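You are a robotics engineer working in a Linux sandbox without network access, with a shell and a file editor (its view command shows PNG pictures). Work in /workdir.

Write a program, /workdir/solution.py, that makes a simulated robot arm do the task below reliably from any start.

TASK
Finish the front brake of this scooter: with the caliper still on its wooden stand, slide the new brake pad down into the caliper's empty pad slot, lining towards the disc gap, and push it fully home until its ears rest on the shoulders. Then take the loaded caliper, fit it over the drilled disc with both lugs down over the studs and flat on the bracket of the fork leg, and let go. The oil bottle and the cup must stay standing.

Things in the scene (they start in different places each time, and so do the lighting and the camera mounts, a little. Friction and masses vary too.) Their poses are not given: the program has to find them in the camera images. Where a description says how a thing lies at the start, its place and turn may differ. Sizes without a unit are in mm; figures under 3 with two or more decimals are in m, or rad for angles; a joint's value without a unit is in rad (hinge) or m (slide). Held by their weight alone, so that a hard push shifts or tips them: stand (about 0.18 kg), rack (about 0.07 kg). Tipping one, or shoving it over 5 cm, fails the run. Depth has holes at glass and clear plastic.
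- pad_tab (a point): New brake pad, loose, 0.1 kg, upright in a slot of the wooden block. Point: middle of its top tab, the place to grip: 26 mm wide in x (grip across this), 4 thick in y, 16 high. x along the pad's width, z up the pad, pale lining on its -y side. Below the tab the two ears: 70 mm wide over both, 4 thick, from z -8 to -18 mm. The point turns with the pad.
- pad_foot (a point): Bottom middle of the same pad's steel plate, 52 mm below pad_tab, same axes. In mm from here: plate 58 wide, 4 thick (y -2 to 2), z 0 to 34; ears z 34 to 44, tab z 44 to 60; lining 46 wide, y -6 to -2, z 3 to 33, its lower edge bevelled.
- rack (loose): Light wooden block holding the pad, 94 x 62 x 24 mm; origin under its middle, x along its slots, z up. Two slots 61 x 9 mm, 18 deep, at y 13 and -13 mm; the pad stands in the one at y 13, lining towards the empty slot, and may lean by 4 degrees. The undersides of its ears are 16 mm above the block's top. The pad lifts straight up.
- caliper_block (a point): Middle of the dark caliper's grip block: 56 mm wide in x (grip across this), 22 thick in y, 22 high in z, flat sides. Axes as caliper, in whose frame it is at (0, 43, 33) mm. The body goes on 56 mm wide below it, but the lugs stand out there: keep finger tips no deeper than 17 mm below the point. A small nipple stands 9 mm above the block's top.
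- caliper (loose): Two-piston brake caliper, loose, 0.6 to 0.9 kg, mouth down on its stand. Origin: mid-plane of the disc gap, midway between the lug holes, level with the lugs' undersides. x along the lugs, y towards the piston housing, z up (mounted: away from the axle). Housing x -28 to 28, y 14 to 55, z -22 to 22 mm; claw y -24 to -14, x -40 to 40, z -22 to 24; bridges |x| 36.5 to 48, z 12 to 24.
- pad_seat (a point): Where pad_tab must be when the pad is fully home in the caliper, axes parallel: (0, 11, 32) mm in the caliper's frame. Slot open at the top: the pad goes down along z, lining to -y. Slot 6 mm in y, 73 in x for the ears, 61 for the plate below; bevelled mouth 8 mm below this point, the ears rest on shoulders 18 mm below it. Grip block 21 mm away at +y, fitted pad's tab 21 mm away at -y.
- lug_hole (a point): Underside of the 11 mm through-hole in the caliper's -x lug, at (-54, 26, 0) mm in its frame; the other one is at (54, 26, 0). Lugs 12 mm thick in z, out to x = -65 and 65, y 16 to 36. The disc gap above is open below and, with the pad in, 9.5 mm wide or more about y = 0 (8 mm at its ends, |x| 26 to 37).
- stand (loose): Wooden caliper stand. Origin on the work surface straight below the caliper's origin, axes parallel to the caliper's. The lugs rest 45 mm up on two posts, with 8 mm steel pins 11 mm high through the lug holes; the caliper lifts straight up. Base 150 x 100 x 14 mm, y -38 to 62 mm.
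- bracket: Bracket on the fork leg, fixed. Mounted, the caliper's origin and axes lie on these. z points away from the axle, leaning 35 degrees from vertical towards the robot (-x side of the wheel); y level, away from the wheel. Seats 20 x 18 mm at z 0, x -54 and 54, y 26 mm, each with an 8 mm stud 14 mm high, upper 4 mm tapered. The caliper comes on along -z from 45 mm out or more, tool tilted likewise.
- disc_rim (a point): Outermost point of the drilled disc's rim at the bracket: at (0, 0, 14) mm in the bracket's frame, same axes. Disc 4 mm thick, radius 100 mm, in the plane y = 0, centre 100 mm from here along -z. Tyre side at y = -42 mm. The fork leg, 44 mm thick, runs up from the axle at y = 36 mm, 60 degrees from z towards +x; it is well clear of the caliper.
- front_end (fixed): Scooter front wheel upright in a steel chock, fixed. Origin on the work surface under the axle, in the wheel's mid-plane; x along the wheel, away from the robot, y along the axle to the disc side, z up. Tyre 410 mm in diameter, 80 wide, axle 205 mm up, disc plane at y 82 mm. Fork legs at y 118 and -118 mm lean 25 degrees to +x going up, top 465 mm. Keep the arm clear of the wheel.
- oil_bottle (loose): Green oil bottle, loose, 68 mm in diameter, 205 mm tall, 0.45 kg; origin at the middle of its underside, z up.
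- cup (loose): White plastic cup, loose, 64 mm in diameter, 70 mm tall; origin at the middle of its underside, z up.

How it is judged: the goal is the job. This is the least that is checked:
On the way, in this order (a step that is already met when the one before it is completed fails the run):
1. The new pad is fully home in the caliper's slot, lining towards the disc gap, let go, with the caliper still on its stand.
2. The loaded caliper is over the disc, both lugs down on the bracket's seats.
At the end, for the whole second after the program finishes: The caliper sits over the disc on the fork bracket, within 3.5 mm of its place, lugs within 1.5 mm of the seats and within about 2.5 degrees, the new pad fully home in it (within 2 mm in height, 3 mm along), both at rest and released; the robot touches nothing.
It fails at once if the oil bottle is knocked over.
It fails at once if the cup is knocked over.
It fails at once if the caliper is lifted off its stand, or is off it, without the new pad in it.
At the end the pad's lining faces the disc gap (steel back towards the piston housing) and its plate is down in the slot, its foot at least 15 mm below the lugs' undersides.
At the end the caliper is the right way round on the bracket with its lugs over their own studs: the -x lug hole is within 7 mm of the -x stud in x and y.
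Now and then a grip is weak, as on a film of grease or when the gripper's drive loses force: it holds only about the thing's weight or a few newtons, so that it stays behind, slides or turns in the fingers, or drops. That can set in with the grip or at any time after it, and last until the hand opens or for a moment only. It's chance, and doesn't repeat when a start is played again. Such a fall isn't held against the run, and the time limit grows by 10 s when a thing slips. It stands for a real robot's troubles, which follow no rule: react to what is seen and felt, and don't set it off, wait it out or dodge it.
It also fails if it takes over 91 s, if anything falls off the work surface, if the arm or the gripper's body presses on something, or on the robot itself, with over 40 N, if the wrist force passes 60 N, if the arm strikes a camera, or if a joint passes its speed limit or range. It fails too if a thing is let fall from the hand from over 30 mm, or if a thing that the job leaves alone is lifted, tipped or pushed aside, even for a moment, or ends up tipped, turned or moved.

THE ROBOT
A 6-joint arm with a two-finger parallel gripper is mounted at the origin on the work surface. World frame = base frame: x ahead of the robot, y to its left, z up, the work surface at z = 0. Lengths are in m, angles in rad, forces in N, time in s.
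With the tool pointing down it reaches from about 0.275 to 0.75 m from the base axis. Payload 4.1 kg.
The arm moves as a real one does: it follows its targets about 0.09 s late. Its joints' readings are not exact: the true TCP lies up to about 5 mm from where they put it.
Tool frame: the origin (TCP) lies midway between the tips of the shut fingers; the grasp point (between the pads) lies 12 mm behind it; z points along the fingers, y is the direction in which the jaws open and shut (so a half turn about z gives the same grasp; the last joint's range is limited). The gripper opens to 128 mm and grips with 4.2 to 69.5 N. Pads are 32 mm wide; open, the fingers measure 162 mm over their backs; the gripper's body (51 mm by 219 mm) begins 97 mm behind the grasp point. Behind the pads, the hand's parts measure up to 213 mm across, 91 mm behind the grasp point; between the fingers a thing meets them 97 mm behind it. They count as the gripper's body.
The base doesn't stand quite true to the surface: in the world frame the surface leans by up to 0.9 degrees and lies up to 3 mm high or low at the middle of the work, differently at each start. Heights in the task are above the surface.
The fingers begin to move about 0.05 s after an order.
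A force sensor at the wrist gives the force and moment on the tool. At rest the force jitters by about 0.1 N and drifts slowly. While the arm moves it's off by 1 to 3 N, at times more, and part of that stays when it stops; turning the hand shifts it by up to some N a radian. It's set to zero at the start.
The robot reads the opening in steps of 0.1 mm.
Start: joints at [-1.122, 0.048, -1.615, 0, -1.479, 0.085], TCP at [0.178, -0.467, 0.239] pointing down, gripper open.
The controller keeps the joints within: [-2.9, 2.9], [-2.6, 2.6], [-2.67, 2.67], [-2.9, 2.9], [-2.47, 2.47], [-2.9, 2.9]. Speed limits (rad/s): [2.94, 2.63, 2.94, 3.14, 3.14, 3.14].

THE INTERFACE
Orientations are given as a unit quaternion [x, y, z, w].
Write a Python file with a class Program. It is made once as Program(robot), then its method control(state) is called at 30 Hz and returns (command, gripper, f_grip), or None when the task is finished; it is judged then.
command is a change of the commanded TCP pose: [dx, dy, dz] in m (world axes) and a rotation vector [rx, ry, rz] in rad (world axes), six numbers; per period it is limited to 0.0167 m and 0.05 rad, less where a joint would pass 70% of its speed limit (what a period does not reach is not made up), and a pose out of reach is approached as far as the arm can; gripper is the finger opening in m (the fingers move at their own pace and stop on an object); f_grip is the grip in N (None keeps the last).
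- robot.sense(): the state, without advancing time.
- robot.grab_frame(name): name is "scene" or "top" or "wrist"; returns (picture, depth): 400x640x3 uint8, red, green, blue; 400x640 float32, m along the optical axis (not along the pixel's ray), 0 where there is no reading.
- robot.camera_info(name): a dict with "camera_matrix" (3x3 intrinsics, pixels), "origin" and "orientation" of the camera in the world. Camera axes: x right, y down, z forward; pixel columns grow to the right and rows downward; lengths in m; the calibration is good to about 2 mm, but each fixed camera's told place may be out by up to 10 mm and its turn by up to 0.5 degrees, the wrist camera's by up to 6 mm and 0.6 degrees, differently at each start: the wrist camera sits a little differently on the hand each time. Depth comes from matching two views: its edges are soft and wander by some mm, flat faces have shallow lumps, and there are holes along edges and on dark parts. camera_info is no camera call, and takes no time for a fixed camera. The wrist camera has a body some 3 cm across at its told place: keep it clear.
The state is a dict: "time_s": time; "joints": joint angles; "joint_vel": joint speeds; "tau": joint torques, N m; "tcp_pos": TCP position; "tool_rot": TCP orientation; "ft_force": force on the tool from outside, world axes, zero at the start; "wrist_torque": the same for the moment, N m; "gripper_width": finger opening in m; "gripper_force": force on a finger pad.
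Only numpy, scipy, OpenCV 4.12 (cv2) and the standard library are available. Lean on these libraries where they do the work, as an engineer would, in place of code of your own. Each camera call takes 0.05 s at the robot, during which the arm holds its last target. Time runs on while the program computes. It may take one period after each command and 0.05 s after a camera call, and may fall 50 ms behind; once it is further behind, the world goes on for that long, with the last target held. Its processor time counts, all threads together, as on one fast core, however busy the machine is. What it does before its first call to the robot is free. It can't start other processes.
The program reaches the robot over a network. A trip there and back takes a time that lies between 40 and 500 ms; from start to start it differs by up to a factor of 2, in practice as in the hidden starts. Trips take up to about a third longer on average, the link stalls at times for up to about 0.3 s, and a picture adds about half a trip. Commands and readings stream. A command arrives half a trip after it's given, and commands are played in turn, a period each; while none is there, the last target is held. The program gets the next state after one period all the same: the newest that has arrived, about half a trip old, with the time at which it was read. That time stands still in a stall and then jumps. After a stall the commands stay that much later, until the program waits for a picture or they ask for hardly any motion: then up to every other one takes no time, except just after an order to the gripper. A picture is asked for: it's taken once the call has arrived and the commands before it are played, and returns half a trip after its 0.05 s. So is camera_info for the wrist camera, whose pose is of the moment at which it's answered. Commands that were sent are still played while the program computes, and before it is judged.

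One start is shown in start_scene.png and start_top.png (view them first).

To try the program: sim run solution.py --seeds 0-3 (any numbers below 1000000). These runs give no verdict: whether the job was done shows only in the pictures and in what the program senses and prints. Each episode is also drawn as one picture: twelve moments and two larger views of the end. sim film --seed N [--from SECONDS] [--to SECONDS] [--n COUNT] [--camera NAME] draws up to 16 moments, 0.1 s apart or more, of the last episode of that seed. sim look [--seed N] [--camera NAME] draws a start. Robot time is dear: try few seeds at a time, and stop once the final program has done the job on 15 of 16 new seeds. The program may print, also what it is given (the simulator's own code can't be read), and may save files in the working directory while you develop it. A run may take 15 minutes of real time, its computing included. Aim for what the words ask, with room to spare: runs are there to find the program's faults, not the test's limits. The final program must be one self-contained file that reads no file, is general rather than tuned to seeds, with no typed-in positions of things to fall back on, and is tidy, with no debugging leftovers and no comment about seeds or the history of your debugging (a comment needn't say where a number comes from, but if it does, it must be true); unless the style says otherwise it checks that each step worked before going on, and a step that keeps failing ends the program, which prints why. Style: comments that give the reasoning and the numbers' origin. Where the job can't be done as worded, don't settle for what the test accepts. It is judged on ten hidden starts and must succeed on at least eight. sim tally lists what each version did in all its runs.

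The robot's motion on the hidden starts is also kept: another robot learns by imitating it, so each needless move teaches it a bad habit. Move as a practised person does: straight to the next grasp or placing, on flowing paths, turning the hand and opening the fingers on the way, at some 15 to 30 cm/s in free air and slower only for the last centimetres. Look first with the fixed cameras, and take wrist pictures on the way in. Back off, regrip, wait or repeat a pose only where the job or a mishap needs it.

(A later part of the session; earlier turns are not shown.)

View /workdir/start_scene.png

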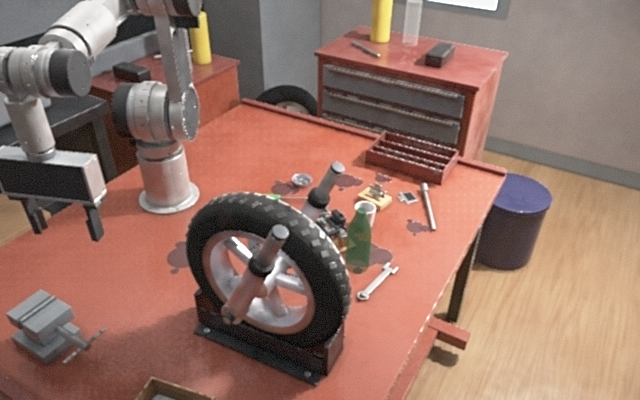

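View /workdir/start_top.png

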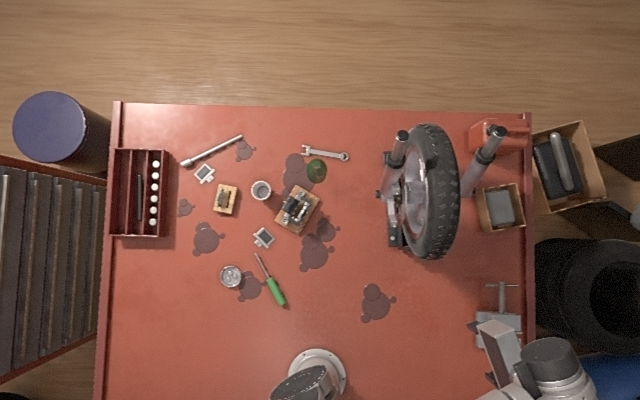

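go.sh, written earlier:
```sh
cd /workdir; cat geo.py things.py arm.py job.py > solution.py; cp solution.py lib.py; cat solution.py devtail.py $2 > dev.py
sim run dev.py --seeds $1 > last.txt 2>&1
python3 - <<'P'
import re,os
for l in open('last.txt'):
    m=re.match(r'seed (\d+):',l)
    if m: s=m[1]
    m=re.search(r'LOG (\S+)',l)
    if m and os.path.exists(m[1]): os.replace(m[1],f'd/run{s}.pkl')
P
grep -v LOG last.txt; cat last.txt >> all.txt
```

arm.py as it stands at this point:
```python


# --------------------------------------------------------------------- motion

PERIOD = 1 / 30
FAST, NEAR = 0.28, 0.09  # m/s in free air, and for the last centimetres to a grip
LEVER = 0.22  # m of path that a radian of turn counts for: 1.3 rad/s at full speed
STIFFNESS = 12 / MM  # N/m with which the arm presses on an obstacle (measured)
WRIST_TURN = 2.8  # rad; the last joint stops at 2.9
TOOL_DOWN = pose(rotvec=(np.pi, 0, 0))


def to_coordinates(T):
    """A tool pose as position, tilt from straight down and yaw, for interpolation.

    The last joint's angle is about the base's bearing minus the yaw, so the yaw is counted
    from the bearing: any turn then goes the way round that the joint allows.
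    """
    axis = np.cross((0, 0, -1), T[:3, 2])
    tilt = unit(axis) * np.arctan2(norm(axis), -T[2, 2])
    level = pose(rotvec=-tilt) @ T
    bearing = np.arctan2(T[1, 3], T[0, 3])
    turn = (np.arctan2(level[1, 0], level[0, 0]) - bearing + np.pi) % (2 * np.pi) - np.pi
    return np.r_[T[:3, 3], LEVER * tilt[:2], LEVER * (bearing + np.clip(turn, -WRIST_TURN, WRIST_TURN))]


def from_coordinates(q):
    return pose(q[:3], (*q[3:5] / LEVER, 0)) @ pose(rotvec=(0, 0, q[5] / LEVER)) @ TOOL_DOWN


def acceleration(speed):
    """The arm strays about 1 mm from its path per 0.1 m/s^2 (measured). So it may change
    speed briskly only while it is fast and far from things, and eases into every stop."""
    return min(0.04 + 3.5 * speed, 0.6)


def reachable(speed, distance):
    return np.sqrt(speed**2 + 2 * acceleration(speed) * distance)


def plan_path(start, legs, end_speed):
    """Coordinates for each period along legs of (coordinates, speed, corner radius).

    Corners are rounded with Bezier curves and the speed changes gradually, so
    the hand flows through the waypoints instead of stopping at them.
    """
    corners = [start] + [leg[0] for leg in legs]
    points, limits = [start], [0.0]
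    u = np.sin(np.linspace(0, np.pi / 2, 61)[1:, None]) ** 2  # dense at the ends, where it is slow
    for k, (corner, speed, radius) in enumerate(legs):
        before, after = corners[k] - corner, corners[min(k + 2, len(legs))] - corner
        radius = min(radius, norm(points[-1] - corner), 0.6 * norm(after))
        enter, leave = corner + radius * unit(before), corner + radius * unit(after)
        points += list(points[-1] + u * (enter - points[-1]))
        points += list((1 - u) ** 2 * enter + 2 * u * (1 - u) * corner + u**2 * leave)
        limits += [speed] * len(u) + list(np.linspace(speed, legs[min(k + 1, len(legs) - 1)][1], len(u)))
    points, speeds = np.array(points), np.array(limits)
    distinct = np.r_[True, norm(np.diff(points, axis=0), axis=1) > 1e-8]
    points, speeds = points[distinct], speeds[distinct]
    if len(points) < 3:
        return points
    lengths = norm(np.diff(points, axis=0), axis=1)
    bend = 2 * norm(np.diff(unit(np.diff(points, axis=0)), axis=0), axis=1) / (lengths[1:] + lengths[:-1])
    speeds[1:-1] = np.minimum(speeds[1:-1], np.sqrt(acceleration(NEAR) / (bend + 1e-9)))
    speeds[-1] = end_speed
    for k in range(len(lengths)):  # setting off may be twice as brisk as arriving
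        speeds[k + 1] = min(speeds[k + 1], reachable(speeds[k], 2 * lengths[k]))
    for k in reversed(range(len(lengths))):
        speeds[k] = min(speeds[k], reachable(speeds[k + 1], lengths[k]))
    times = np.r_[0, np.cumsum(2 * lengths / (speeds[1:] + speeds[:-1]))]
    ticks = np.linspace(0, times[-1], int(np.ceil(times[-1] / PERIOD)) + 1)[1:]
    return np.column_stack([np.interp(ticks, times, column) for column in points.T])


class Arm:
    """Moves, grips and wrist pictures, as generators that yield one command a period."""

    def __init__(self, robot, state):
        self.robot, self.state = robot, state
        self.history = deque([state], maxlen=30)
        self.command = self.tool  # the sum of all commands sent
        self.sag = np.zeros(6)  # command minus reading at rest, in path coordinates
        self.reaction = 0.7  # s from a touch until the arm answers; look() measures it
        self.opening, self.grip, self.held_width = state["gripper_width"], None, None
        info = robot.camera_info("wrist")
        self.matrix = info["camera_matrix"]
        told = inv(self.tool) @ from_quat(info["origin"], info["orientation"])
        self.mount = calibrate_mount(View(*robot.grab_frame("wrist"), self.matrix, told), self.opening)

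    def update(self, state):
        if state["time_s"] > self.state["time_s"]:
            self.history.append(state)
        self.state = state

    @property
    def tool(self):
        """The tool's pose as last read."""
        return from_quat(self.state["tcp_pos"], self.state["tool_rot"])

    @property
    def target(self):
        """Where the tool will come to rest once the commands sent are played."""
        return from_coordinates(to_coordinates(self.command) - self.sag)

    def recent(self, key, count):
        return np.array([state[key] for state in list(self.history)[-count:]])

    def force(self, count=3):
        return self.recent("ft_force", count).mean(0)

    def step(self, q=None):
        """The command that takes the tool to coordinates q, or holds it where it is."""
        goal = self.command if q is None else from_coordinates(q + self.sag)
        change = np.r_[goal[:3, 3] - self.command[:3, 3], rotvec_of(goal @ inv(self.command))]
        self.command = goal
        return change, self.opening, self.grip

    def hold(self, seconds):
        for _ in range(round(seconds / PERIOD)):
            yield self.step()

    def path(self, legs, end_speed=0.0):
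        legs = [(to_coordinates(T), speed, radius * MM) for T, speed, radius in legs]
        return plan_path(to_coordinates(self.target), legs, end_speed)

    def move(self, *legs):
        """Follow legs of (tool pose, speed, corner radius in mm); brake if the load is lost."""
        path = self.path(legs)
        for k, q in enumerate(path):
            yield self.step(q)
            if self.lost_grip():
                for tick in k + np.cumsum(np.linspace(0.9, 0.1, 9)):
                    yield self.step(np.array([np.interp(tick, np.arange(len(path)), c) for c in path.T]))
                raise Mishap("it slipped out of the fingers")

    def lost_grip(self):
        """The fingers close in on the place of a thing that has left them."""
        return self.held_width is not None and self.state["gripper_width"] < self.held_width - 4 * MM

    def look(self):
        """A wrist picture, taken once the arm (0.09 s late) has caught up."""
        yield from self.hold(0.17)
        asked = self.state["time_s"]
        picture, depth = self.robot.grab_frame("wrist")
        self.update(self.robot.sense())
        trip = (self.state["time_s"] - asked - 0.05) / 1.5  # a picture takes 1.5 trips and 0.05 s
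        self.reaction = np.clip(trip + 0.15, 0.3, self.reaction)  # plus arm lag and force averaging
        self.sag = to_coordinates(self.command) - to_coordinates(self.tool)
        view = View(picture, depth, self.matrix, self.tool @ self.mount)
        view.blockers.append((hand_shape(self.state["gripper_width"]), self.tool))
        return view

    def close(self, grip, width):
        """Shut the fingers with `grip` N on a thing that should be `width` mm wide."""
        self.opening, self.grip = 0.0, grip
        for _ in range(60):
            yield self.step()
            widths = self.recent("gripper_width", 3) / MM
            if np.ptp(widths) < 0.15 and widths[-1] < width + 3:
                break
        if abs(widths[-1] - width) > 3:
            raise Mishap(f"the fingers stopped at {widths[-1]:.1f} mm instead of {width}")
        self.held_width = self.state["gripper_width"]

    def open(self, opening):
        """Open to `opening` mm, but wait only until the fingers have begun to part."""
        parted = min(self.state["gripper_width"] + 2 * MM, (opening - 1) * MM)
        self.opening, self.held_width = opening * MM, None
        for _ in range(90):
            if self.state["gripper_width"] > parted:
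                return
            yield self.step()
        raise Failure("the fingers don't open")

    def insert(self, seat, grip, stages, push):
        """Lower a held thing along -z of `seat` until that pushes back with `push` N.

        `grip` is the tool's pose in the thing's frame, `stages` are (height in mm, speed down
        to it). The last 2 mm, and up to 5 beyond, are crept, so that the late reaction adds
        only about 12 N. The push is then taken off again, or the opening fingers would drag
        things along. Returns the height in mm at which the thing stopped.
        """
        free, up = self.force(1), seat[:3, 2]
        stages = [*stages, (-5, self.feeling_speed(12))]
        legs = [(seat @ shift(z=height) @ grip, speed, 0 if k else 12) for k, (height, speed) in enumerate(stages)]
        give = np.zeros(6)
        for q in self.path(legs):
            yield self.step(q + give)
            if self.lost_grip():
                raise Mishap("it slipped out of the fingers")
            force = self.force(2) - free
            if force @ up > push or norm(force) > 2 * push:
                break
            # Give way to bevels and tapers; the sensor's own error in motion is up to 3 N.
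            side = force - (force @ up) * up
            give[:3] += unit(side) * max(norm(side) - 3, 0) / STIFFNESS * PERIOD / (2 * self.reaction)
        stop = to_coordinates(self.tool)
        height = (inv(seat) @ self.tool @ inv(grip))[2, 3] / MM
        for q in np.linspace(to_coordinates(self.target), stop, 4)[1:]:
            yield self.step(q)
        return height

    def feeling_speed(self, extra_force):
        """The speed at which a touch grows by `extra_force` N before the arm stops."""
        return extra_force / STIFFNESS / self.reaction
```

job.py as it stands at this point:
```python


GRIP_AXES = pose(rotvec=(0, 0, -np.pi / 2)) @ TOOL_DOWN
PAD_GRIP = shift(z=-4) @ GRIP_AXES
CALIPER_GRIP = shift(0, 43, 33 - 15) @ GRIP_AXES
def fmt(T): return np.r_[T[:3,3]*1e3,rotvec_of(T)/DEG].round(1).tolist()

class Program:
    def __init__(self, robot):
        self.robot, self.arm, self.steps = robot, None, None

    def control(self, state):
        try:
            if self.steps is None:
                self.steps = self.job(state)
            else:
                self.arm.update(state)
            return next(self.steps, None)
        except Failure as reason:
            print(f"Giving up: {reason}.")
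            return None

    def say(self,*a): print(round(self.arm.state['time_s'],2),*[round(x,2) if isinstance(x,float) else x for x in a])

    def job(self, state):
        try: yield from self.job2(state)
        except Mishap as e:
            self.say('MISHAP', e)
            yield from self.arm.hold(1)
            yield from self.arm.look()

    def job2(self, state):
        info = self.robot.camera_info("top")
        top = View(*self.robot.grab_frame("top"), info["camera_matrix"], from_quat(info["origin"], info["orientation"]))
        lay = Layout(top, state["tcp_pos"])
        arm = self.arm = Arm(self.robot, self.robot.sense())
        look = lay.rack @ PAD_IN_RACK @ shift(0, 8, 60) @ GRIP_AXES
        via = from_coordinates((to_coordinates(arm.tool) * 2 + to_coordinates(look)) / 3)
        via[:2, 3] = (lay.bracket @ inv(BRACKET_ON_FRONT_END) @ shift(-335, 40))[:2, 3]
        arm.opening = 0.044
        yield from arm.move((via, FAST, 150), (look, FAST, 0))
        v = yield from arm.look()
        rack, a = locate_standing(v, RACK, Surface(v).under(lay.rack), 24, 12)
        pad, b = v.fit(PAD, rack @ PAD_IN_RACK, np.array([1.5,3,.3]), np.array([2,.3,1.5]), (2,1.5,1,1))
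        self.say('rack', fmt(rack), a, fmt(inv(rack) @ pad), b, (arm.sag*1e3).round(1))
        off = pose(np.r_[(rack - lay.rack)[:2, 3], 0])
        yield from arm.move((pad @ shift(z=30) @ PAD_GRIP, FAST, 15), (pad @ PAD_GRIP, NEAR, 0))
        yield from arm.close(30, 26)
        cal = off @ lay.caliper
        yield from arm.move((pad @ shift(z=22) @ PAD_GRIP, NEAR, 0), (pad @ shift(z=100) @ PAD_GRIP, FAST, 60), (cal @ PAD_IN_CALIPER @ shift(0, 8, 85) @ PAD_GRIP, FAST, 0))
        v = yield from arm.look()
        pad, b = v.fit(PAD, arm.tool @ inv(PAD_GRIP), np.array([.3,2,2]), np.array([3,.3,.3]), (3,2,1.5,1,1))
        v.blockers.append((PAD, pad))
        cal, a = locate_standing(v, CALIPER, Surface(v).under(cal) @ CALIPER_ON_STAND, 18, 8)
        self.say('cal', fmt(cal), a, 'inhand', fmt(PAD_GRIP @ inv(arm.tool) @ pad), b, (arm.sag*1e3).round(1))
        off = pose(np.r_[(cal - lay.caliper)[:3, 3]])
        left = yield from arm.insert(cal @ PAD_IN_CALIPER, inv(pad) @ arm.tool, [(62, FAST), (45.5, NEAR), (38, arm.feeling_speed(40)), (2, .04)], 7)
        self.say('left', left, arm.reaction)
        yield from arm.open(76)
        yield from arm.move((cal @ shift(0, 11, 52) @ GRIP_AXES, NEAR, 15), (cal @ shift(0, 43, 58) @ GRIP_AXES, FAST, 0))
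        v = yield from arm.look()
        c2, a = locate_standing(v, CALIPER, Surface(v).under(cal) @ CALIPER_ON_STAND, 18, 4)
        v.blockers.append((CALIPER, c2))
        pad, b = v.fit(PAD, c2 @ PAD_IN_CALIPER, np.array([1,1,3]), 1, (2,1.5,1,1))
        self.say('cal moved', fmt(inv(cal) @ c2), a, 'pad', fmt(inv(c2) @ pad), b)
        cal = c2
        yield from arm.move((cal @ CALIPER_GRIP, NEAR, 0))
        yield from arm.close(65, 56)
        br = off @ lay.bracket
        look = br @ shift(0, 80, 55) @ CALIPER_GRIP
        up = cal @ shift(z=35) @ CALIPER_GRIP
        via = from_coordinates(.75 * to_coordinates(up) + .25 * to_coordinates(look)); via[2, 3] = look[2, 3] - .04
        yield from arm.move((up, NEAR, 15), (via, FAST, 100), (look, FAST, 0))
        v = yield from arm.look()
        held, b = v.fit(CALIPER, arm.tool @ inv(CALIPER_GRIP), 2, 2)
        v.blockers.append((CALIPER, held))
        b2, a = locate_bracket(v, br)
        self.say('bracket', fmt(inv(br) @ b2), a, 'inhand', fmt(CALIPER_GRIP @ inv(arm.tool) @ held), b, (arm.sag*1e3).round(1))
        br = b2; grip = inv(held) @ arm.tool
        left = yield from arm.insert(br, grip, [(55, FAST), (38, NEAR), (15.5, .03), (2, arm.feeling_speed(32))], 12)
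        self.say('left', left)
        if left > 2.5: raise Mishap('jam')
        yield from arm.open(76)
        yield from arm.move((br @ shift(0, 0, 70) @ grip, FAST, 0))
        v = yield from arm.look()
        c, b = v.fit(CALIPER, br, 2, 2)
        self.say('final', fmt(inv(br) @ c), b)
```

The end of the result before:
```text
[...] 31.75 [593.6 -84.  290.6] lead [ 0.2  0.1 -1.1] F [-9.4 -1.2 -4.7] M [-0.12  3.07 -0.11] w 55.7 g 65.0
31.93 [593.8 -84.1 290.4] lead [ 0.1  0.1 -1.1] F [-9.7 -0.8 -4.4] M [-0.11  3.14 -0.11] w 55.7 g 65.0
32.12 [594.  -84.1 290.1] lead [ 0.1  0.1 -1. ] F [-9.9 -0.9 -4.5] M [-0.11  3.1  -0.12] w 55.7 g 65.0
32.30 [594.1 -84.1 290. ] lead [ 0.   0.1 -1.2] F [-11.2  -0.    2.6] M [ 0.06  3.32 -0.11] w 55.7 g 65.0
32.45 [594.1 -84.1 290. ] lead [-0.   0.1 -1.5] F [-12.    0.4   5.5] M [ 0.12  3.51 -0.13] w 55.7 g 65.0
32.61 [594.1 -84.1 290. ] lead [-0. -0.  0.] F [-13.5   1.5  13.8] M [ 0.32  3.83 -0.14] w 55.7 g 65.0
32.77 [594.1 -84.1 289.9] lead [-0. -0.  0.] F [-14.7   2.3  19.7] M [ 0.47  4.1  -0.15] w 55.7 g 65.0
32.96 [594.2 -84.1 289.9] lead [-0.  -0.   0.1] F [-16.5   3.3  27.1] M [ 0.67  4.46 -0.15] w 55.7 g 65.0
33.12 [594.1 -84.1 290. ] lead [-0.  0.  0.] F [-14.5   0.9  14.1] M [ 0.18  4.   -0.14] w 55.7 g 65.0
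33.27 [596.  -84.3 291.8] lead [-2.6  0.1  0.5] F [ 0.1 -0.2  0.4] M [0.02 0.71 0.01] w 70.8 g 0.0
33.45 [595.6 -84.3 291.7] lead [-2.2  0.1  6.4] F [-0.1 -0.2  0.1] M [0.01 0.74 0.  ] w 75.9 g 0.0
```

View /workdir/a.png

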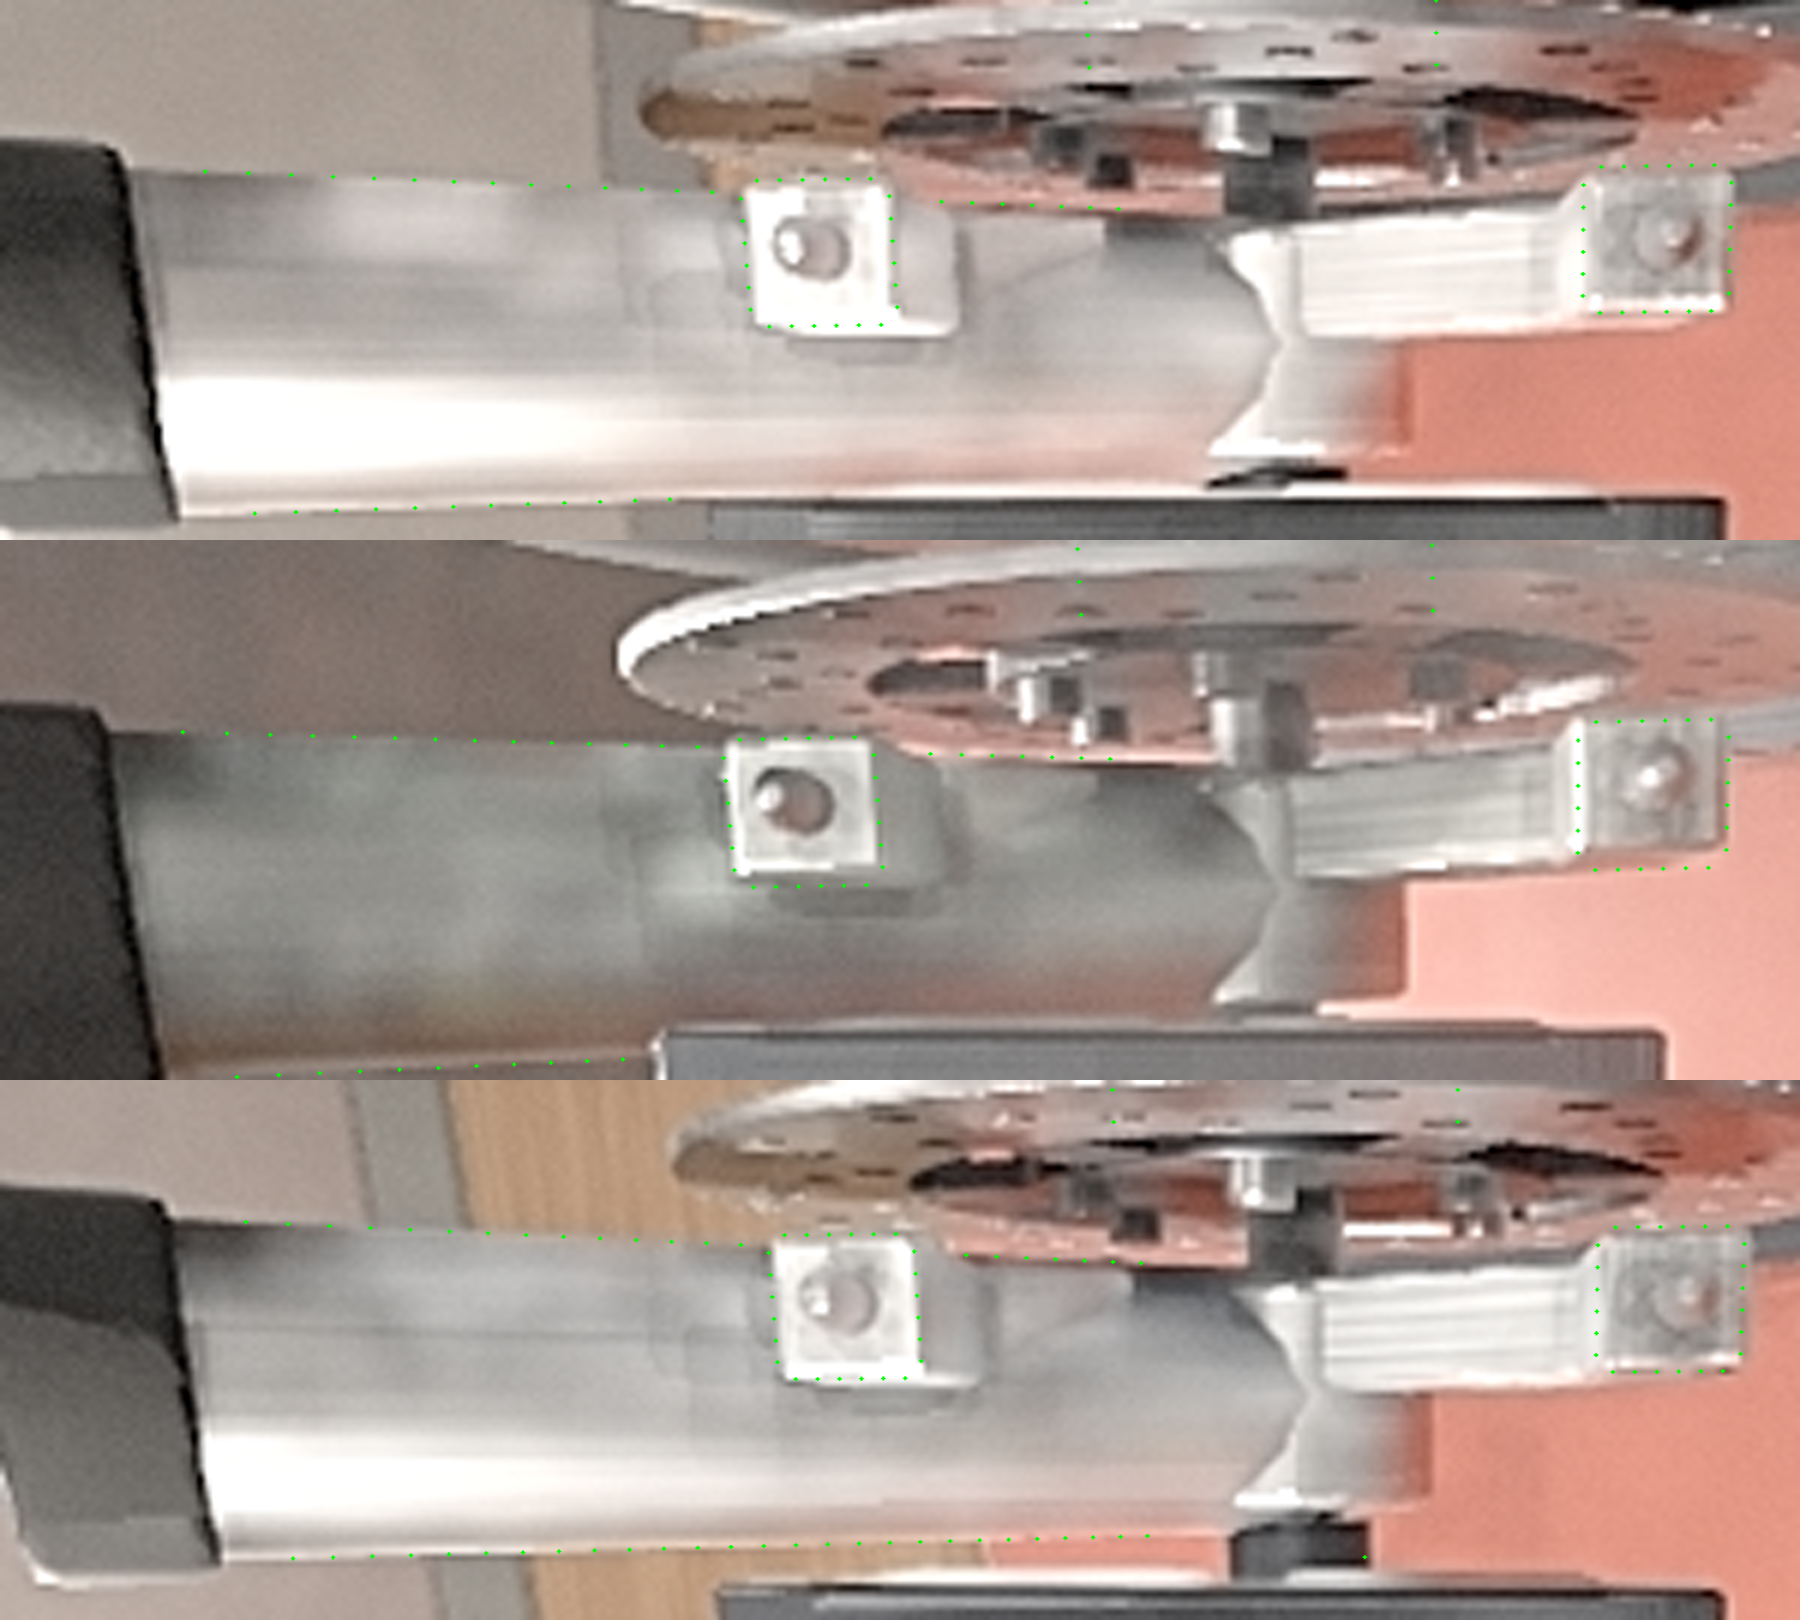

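```bash
cd /workdir; python3 - <<'E'
s=open('arm.py').read()
s=s.replace("stop = to_coordinates(self.tool)\n","stop = to_coordinates(pose(0.7 * MM * up) @ self.tool)\n").replace("feeling_speed(12)","feeling_speed(16)")
s=s.replace("            yield self.step(q)\n        return height","            yield self.step(q)\n        yield from self.hold(0.1)\n        return height")
open('arm.py','w').write(s)
s=open('job.py').read()
s=s.replace("(2, .04)], 7","(1.5, .04)], 6").replace("(2, arm.feeling_speed(32))], 12","(1, arm.feeling_speed(36))], 9")
open('job.py','w').write(s)
E
time sh go.sh 3-10
```

```text
seed 3: ran (33.12 s, 0.56 s of it while the program computed)
  peaks (forces smoothed over 0.04 s; joint_speed as a share of its limit): {'wrist_N': 25.68, 'joint_speed': 0.3}
  printed:
    6.53 rack [546.2, 337.1, -1.8, 0.1, -1.1, 7.5] 0.88 [0.1, 13.7, 57.9, 1.7, -0.0, -0.2] 0.75 [-0.1  0.6 -0.7  0.2  0.1  0. ]
    11.93 cal [480.5, 51.4, 41.7, 0.1, -1.1, 0.0] 0.74 inhand [0.1, -0.3, -0.4, -0.4, -0.0, -0.0] 1.0 [-0.2  0.3 -0.4  0.2 -0.  -0.1]
    16.68 left -0.7 0.42
    19.12 cal moved [-1.0, 0.7, -0.2, 0.0, -0.0, 0.3] 0.77 pad [-0.0, 10.5, 31.7, 0.4, -0.2, -0.3] 0.76
    24.05 bracket [0.6, -0.9, 2.1, -0.8, -0.2, -0.3] 0.65 inhand [0.3, -0.0, -0.7, -0.3, 0.4, 0.1] 0.71 [-0.3  0.4 -0.5  0.3 -0.1  0. ]
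    29.32 left -0.58
    31.69 final [-2.6, -1.9, -0.3, -0.0, 0.1, 0.5] 0.83
seed 4: ran (36.23 s, 0.57 s of it while the program computed)
  peaks (forces smoothed over 0.04 s; joint_speed as a share of its limit): {'wrist_N': 29.41, 'joint_speed': 0.31}
  printed:
    6.98 rack [529.8, 289.8, 2.6, -0.3, 0.3, -20.7] 0.92 [0.2, 13.9, 57.9, 1.4, -0.0, 0.3] 0.8 [-0.2  0.6 -0.7  0.2 -0.1  0. ]
    12.22 cal [498.1, 98.1, 48.9, -0.3, 0.3, -27.2] 0.82 inhand [0.1, -0.5, -0.8, -0.1, 0.0, -0.0] 0.4 [-0.2  0.4 -0.5  0.2 -0.1 -0. ]
    17.6 left -1.17 0.54
    20.11 cal moved [-0.4, 0.4, -0.6, -0.0, 0.0, 0.2] 0.78 pad [1.1, 10.7, 31.6, 0.2, -0.2, -0.4] 0.85
    25.71 bracket [3.6, -0.1, 1.8, -0.4, -0.0, 1.3] 0.74 inhand [0.5, 0.1, -0.1, -0.3, 0.2, -0.0] 0.77 [-0.2  0.3 -0.6  0.2 -0.   0. ]
    31.96 left -1.0
    34.74 final [-2.8, -1.8, -0.5, 0.3, -0.2, 0.3] 0.83
seed 5: ran (36.5 s, 0.47 s of it while the program computed)
  peaks (forces smoothed over 0.04 s; joint_speed as a share of its limit): {'wrist_N': 21.73, 'joint_speed': 0.3}
  printed:
    7.11 rack [446.8, 381.0, 3.2, 0.7, -0.3, 14.1] 0.68 [-0.2, 14.3, 57.9, 1.4, 0.0, 0.1] 0.85 [-0.2  0.6 -0.6  0.2  0.1  0. ]
    13.18 cal [589.9, 14.3, 43.7, 0.7, -0.2, -1.6] 0.9 inhand [0.1, 0.1, -1.0, -0.3, -0.0, 0.0] 0.82 [-0.2  0.4 -0.6  0.2  0.  -0. ]
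    18.48 left -1.3 0.53
    20.97 cal moved [-0.2, 0.5, -0.1, 0.0, 0.0, 0.2] 0.83 pad [-0.4, 10.4, 31.3, 0.1, 0.2, -0.3] 0.64
    26.42 bracket [1.3, -3.2, 0.9, -0.6, -0.0, 1.3] 0.66 inhand [0.3, 0.1, -0.5, -0.2, 0.3, 0.2] 0.75 [-0.3  0.3 -0.4  0.2 -0.1 -0. ]
    32.4 left -0.56
    35.0 final [-0.3, -0.4, -0.5, -0.1, -0.1, -0.2] 0.67
seed 6: ran (36.83 s, 0.4 s of it while the program computed)
  peaks (forces smoothed over 0.04 s; joint_speed as a share of its limit): {'wrist_N': 23.88, 'joint_speed': 0.35}
  printed:
    7.48 rack [587.0, 362.3, 2.2, 0.0, 0.4, -9.1] 0.77 [0.1, 13.5, 57.9, 1.6, -0.0, -0.2] 0.7 [-0.1  0.6 -0.7  0.2 -0.   0. ]
    13.43 cal [530.3, -10.1, 47.3, 0.1, 0.5, 9.6] 0.91 inhand [0.0, -0.4, -0.4, -0.6, 0.0, -0.0] 0.96 [-0.2  0.3 -0.5  0.2  0.1 -0.1]
    18.43 left -0.34 0.52
    21.08 cal moved [0.5, 0.6, 0.2, 0.0, -0.0, -0.1] 0.83 pad [0.2, 10.5, 31.6, -0.2, -0.2, 0.0] 0.78
    26.57 bracket [-3.9, 1.2, -1.6, -0.1, 0.1, 0.2] 0.72 inhand [-0.0, 1.3, -3.4, 2.0, 0.2, 0.1] 0.82 [-0.2  0.3 -0.4  0.2 -0.   0. ]
    32.59 left -0.08
    35.33 final [-2.9, -0.1, 0.0, -0.4, -0.0, -0.3] 0.85
seed 7: stopped at 16.08 s: the arm or the gripper's body pressed on something with over 40 N (gripper body/arm wrist3 on front_end_c18) (16.08 s, 0.5 s of it while the program computed)
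  peaks (forces smoothed over 0.04 s; joint_speed as a share of its limit): {'wrist_N': 43.1, 'joint_speed': 0.32}
  printed:
    6.53 rack [472.0, 202.8, 3.2, 0.5, -0.6, 24.2] 0.83 [0.1, 13.9, 58.0, 1.5, -0.0, -0.6] 0.55 [-0.2  0.6 -0.7  0.2  0.2  0. ]
    12.33 cal [473.3, -46.7, 45.2, 0.7, -0.3, -24.9] 0.85 inhand [0.0, -0.3, -0.5, -0.2, -0.0, -0.0] 0.9 [-0.2  0.5 -0.5  0.2 -0.1  0. ]
    14.82 left 41.23 0.53
seed 8: ran (35.48 s, 0.62 s of it while the program computed)
  peaks (forces smoothed over 0.04 s; joint_speed as a share of its limit): {'wrist_N': 32.65, 'joint_speed': 0.49}
  printed:
    7.22 rack [453.4, 313.8, -1.3, -0.0, 0.2, 20.4] 0.74 [0.3, 13.9, 58.0, 1.8, 0.0, -1.0] 0.52 [-0.2  0.6 -0.9  0.3  0.2  0. ]
    12.76 cal [552.3, 100.2, 43.3, -0.1, 0.2, -7.4] 0.84 inhand [0.1, 0.0, -0.5, -1.0, -0.0, -0.0] 0.98 [-0.1  0.3 -0.7  0.3 -0.  -0.1]
    18.27 left -0.6 0.56
    20.93 cal moved [-0.1, 0.6, 0.0, 0.0, 0.0, -0.1] 0.9 pad [-0.6, 10.4, 31.4, 0.2, 0.0, -0.2] 0.72
    26.06 bracket [2.7, 3.9, 1.8, -0.1, -0.0, 0.0] 0.76 inhand [0.4, 0.0, 0.2, 0.3, -0.3, -0.0] 0.84 [-0.3  0.6 -0.5  0.5 -0.2  0.2]
    31.41 left 0.51
    34.0 final [-2.5, -1.0, -0.2, 0.7, -0.2, 0.1] 0.88
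seed 9: ran (37.91 s, 0.47 s of it while the program computed)
  peaks (forces smoothed over 0.04 s; joint_speed as a share of its limit): {'wrist_N': 24.05, 'joint_speed': 0.36}
  printed:
    6.84 rack [459.6, 228.6, -0.5, -0.4, 0.4, 11.6] 0.93 [-0.1, 13.8, 57.9, 1.3, 0.0, -0.2] 0.56 [-0.2  0.6 -0.8  0.3  0.1  0. ]
    12.96 cal [529.4, -78.1, 45.4, -0.6, 0.3, -45.6] 0.8 inhand [-0.0, -0.4, -0.3, 0.0, 0.0, 0.0] 0.82 [-0.2  0.4 -0.7  0.2 -0.2 -0. ]
    19.4 left -3.53 0.57
    22.08 cal moved [-0.2, 0.5, 0.0, -0.0, -0.1, 0.0] 0.77 pad [0.9, 10.5, 31.1, 0.4, -0.3, 0.0] 0.71
    27.44 bracket [-3.1, 3.8, -1.1, -0.9, 0.1, 1.5] 0.76 inhand [0.2, 0.0, -0.6, -0.1, 0.3, -0.1] 0.74 [-0.3  0.4 -0.7  0.3 -0.   0.1]
    33.72 left -0.69
    36.41 final [-2.8, -1.2, -0.8, 0.3, 0.2, 0.5] 0.85
seed 10: ran (32.45 s, 0.43 s of it while the program computed)
  peaks (forces smoothed over 0.04 s; joint_speed as a share of its limit): {'wrist_N': 31.78, 'joint_speed': 0.32}
  printed:
    6.07 rack [415.2, 233.8, 6.3, 0.3, 0.2, 11.6] 0.94 [-0.1, 13.8, 57.9, 1.7, 0.0, -0.3] 0.64 [-0.2  0.6 -0.8  0.3  0.1  0. ]
    11.05 cal [505.5, 42.5, 49.2, 0.2, 0.3, 10.4] 0.74 inhand [-0.0, -0.4, -1.2, -0.3, 0.0, 0.0] 0.09 [-0.1  0.3 -0.7  0.3  0.1 -0.1]
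    15.93 left -1.31 0.41
    18.19 cal moved [-1.3, 0.6, -0.2, 0.0, -0.0, 0.0] 0.75 pad [-0.0, 10.4, 31.2, 0.3, 0.2, -0.1] 0.73
    23.22 bracket [2.2, 3.4, 0.5, -1.0, -0.2, 1.4] 0.69 inhand [0.4, 0.1, -0.7, -0.2, 0.4, 0.1] 0.81 [-0.3  0.4 -0.7  0.3 -0.1  0.1]
    28.56 left -1.11
    31.02 final [-2.9, -0.9, -0.4, -0.5, -0.2, -0.6] 0.78
seed 3 drawn, picture: /workdir/pics/film_19_3.png
seed 4 drawn, picture: /workdir/pics/film_19_4.png
seed 5 drawn, picture: /workdir/pics/film_19_5.png
seed 6 drawn, picture: /workdir/pics/film_19_6.png
seed 7 drawn, picture: /workdir/pics/film_19_7.png
seed 8 drawn, picture: /workdir/pics/film_19_8.png
seed 9 drawn, picture: /workdir/pics/film_19_9.png
seed 10 drawn, picture: /workdir/pics/film_19_10.png
8 run

real	2m2.148s
user	0m0.077s
sys	0m0.028s
```

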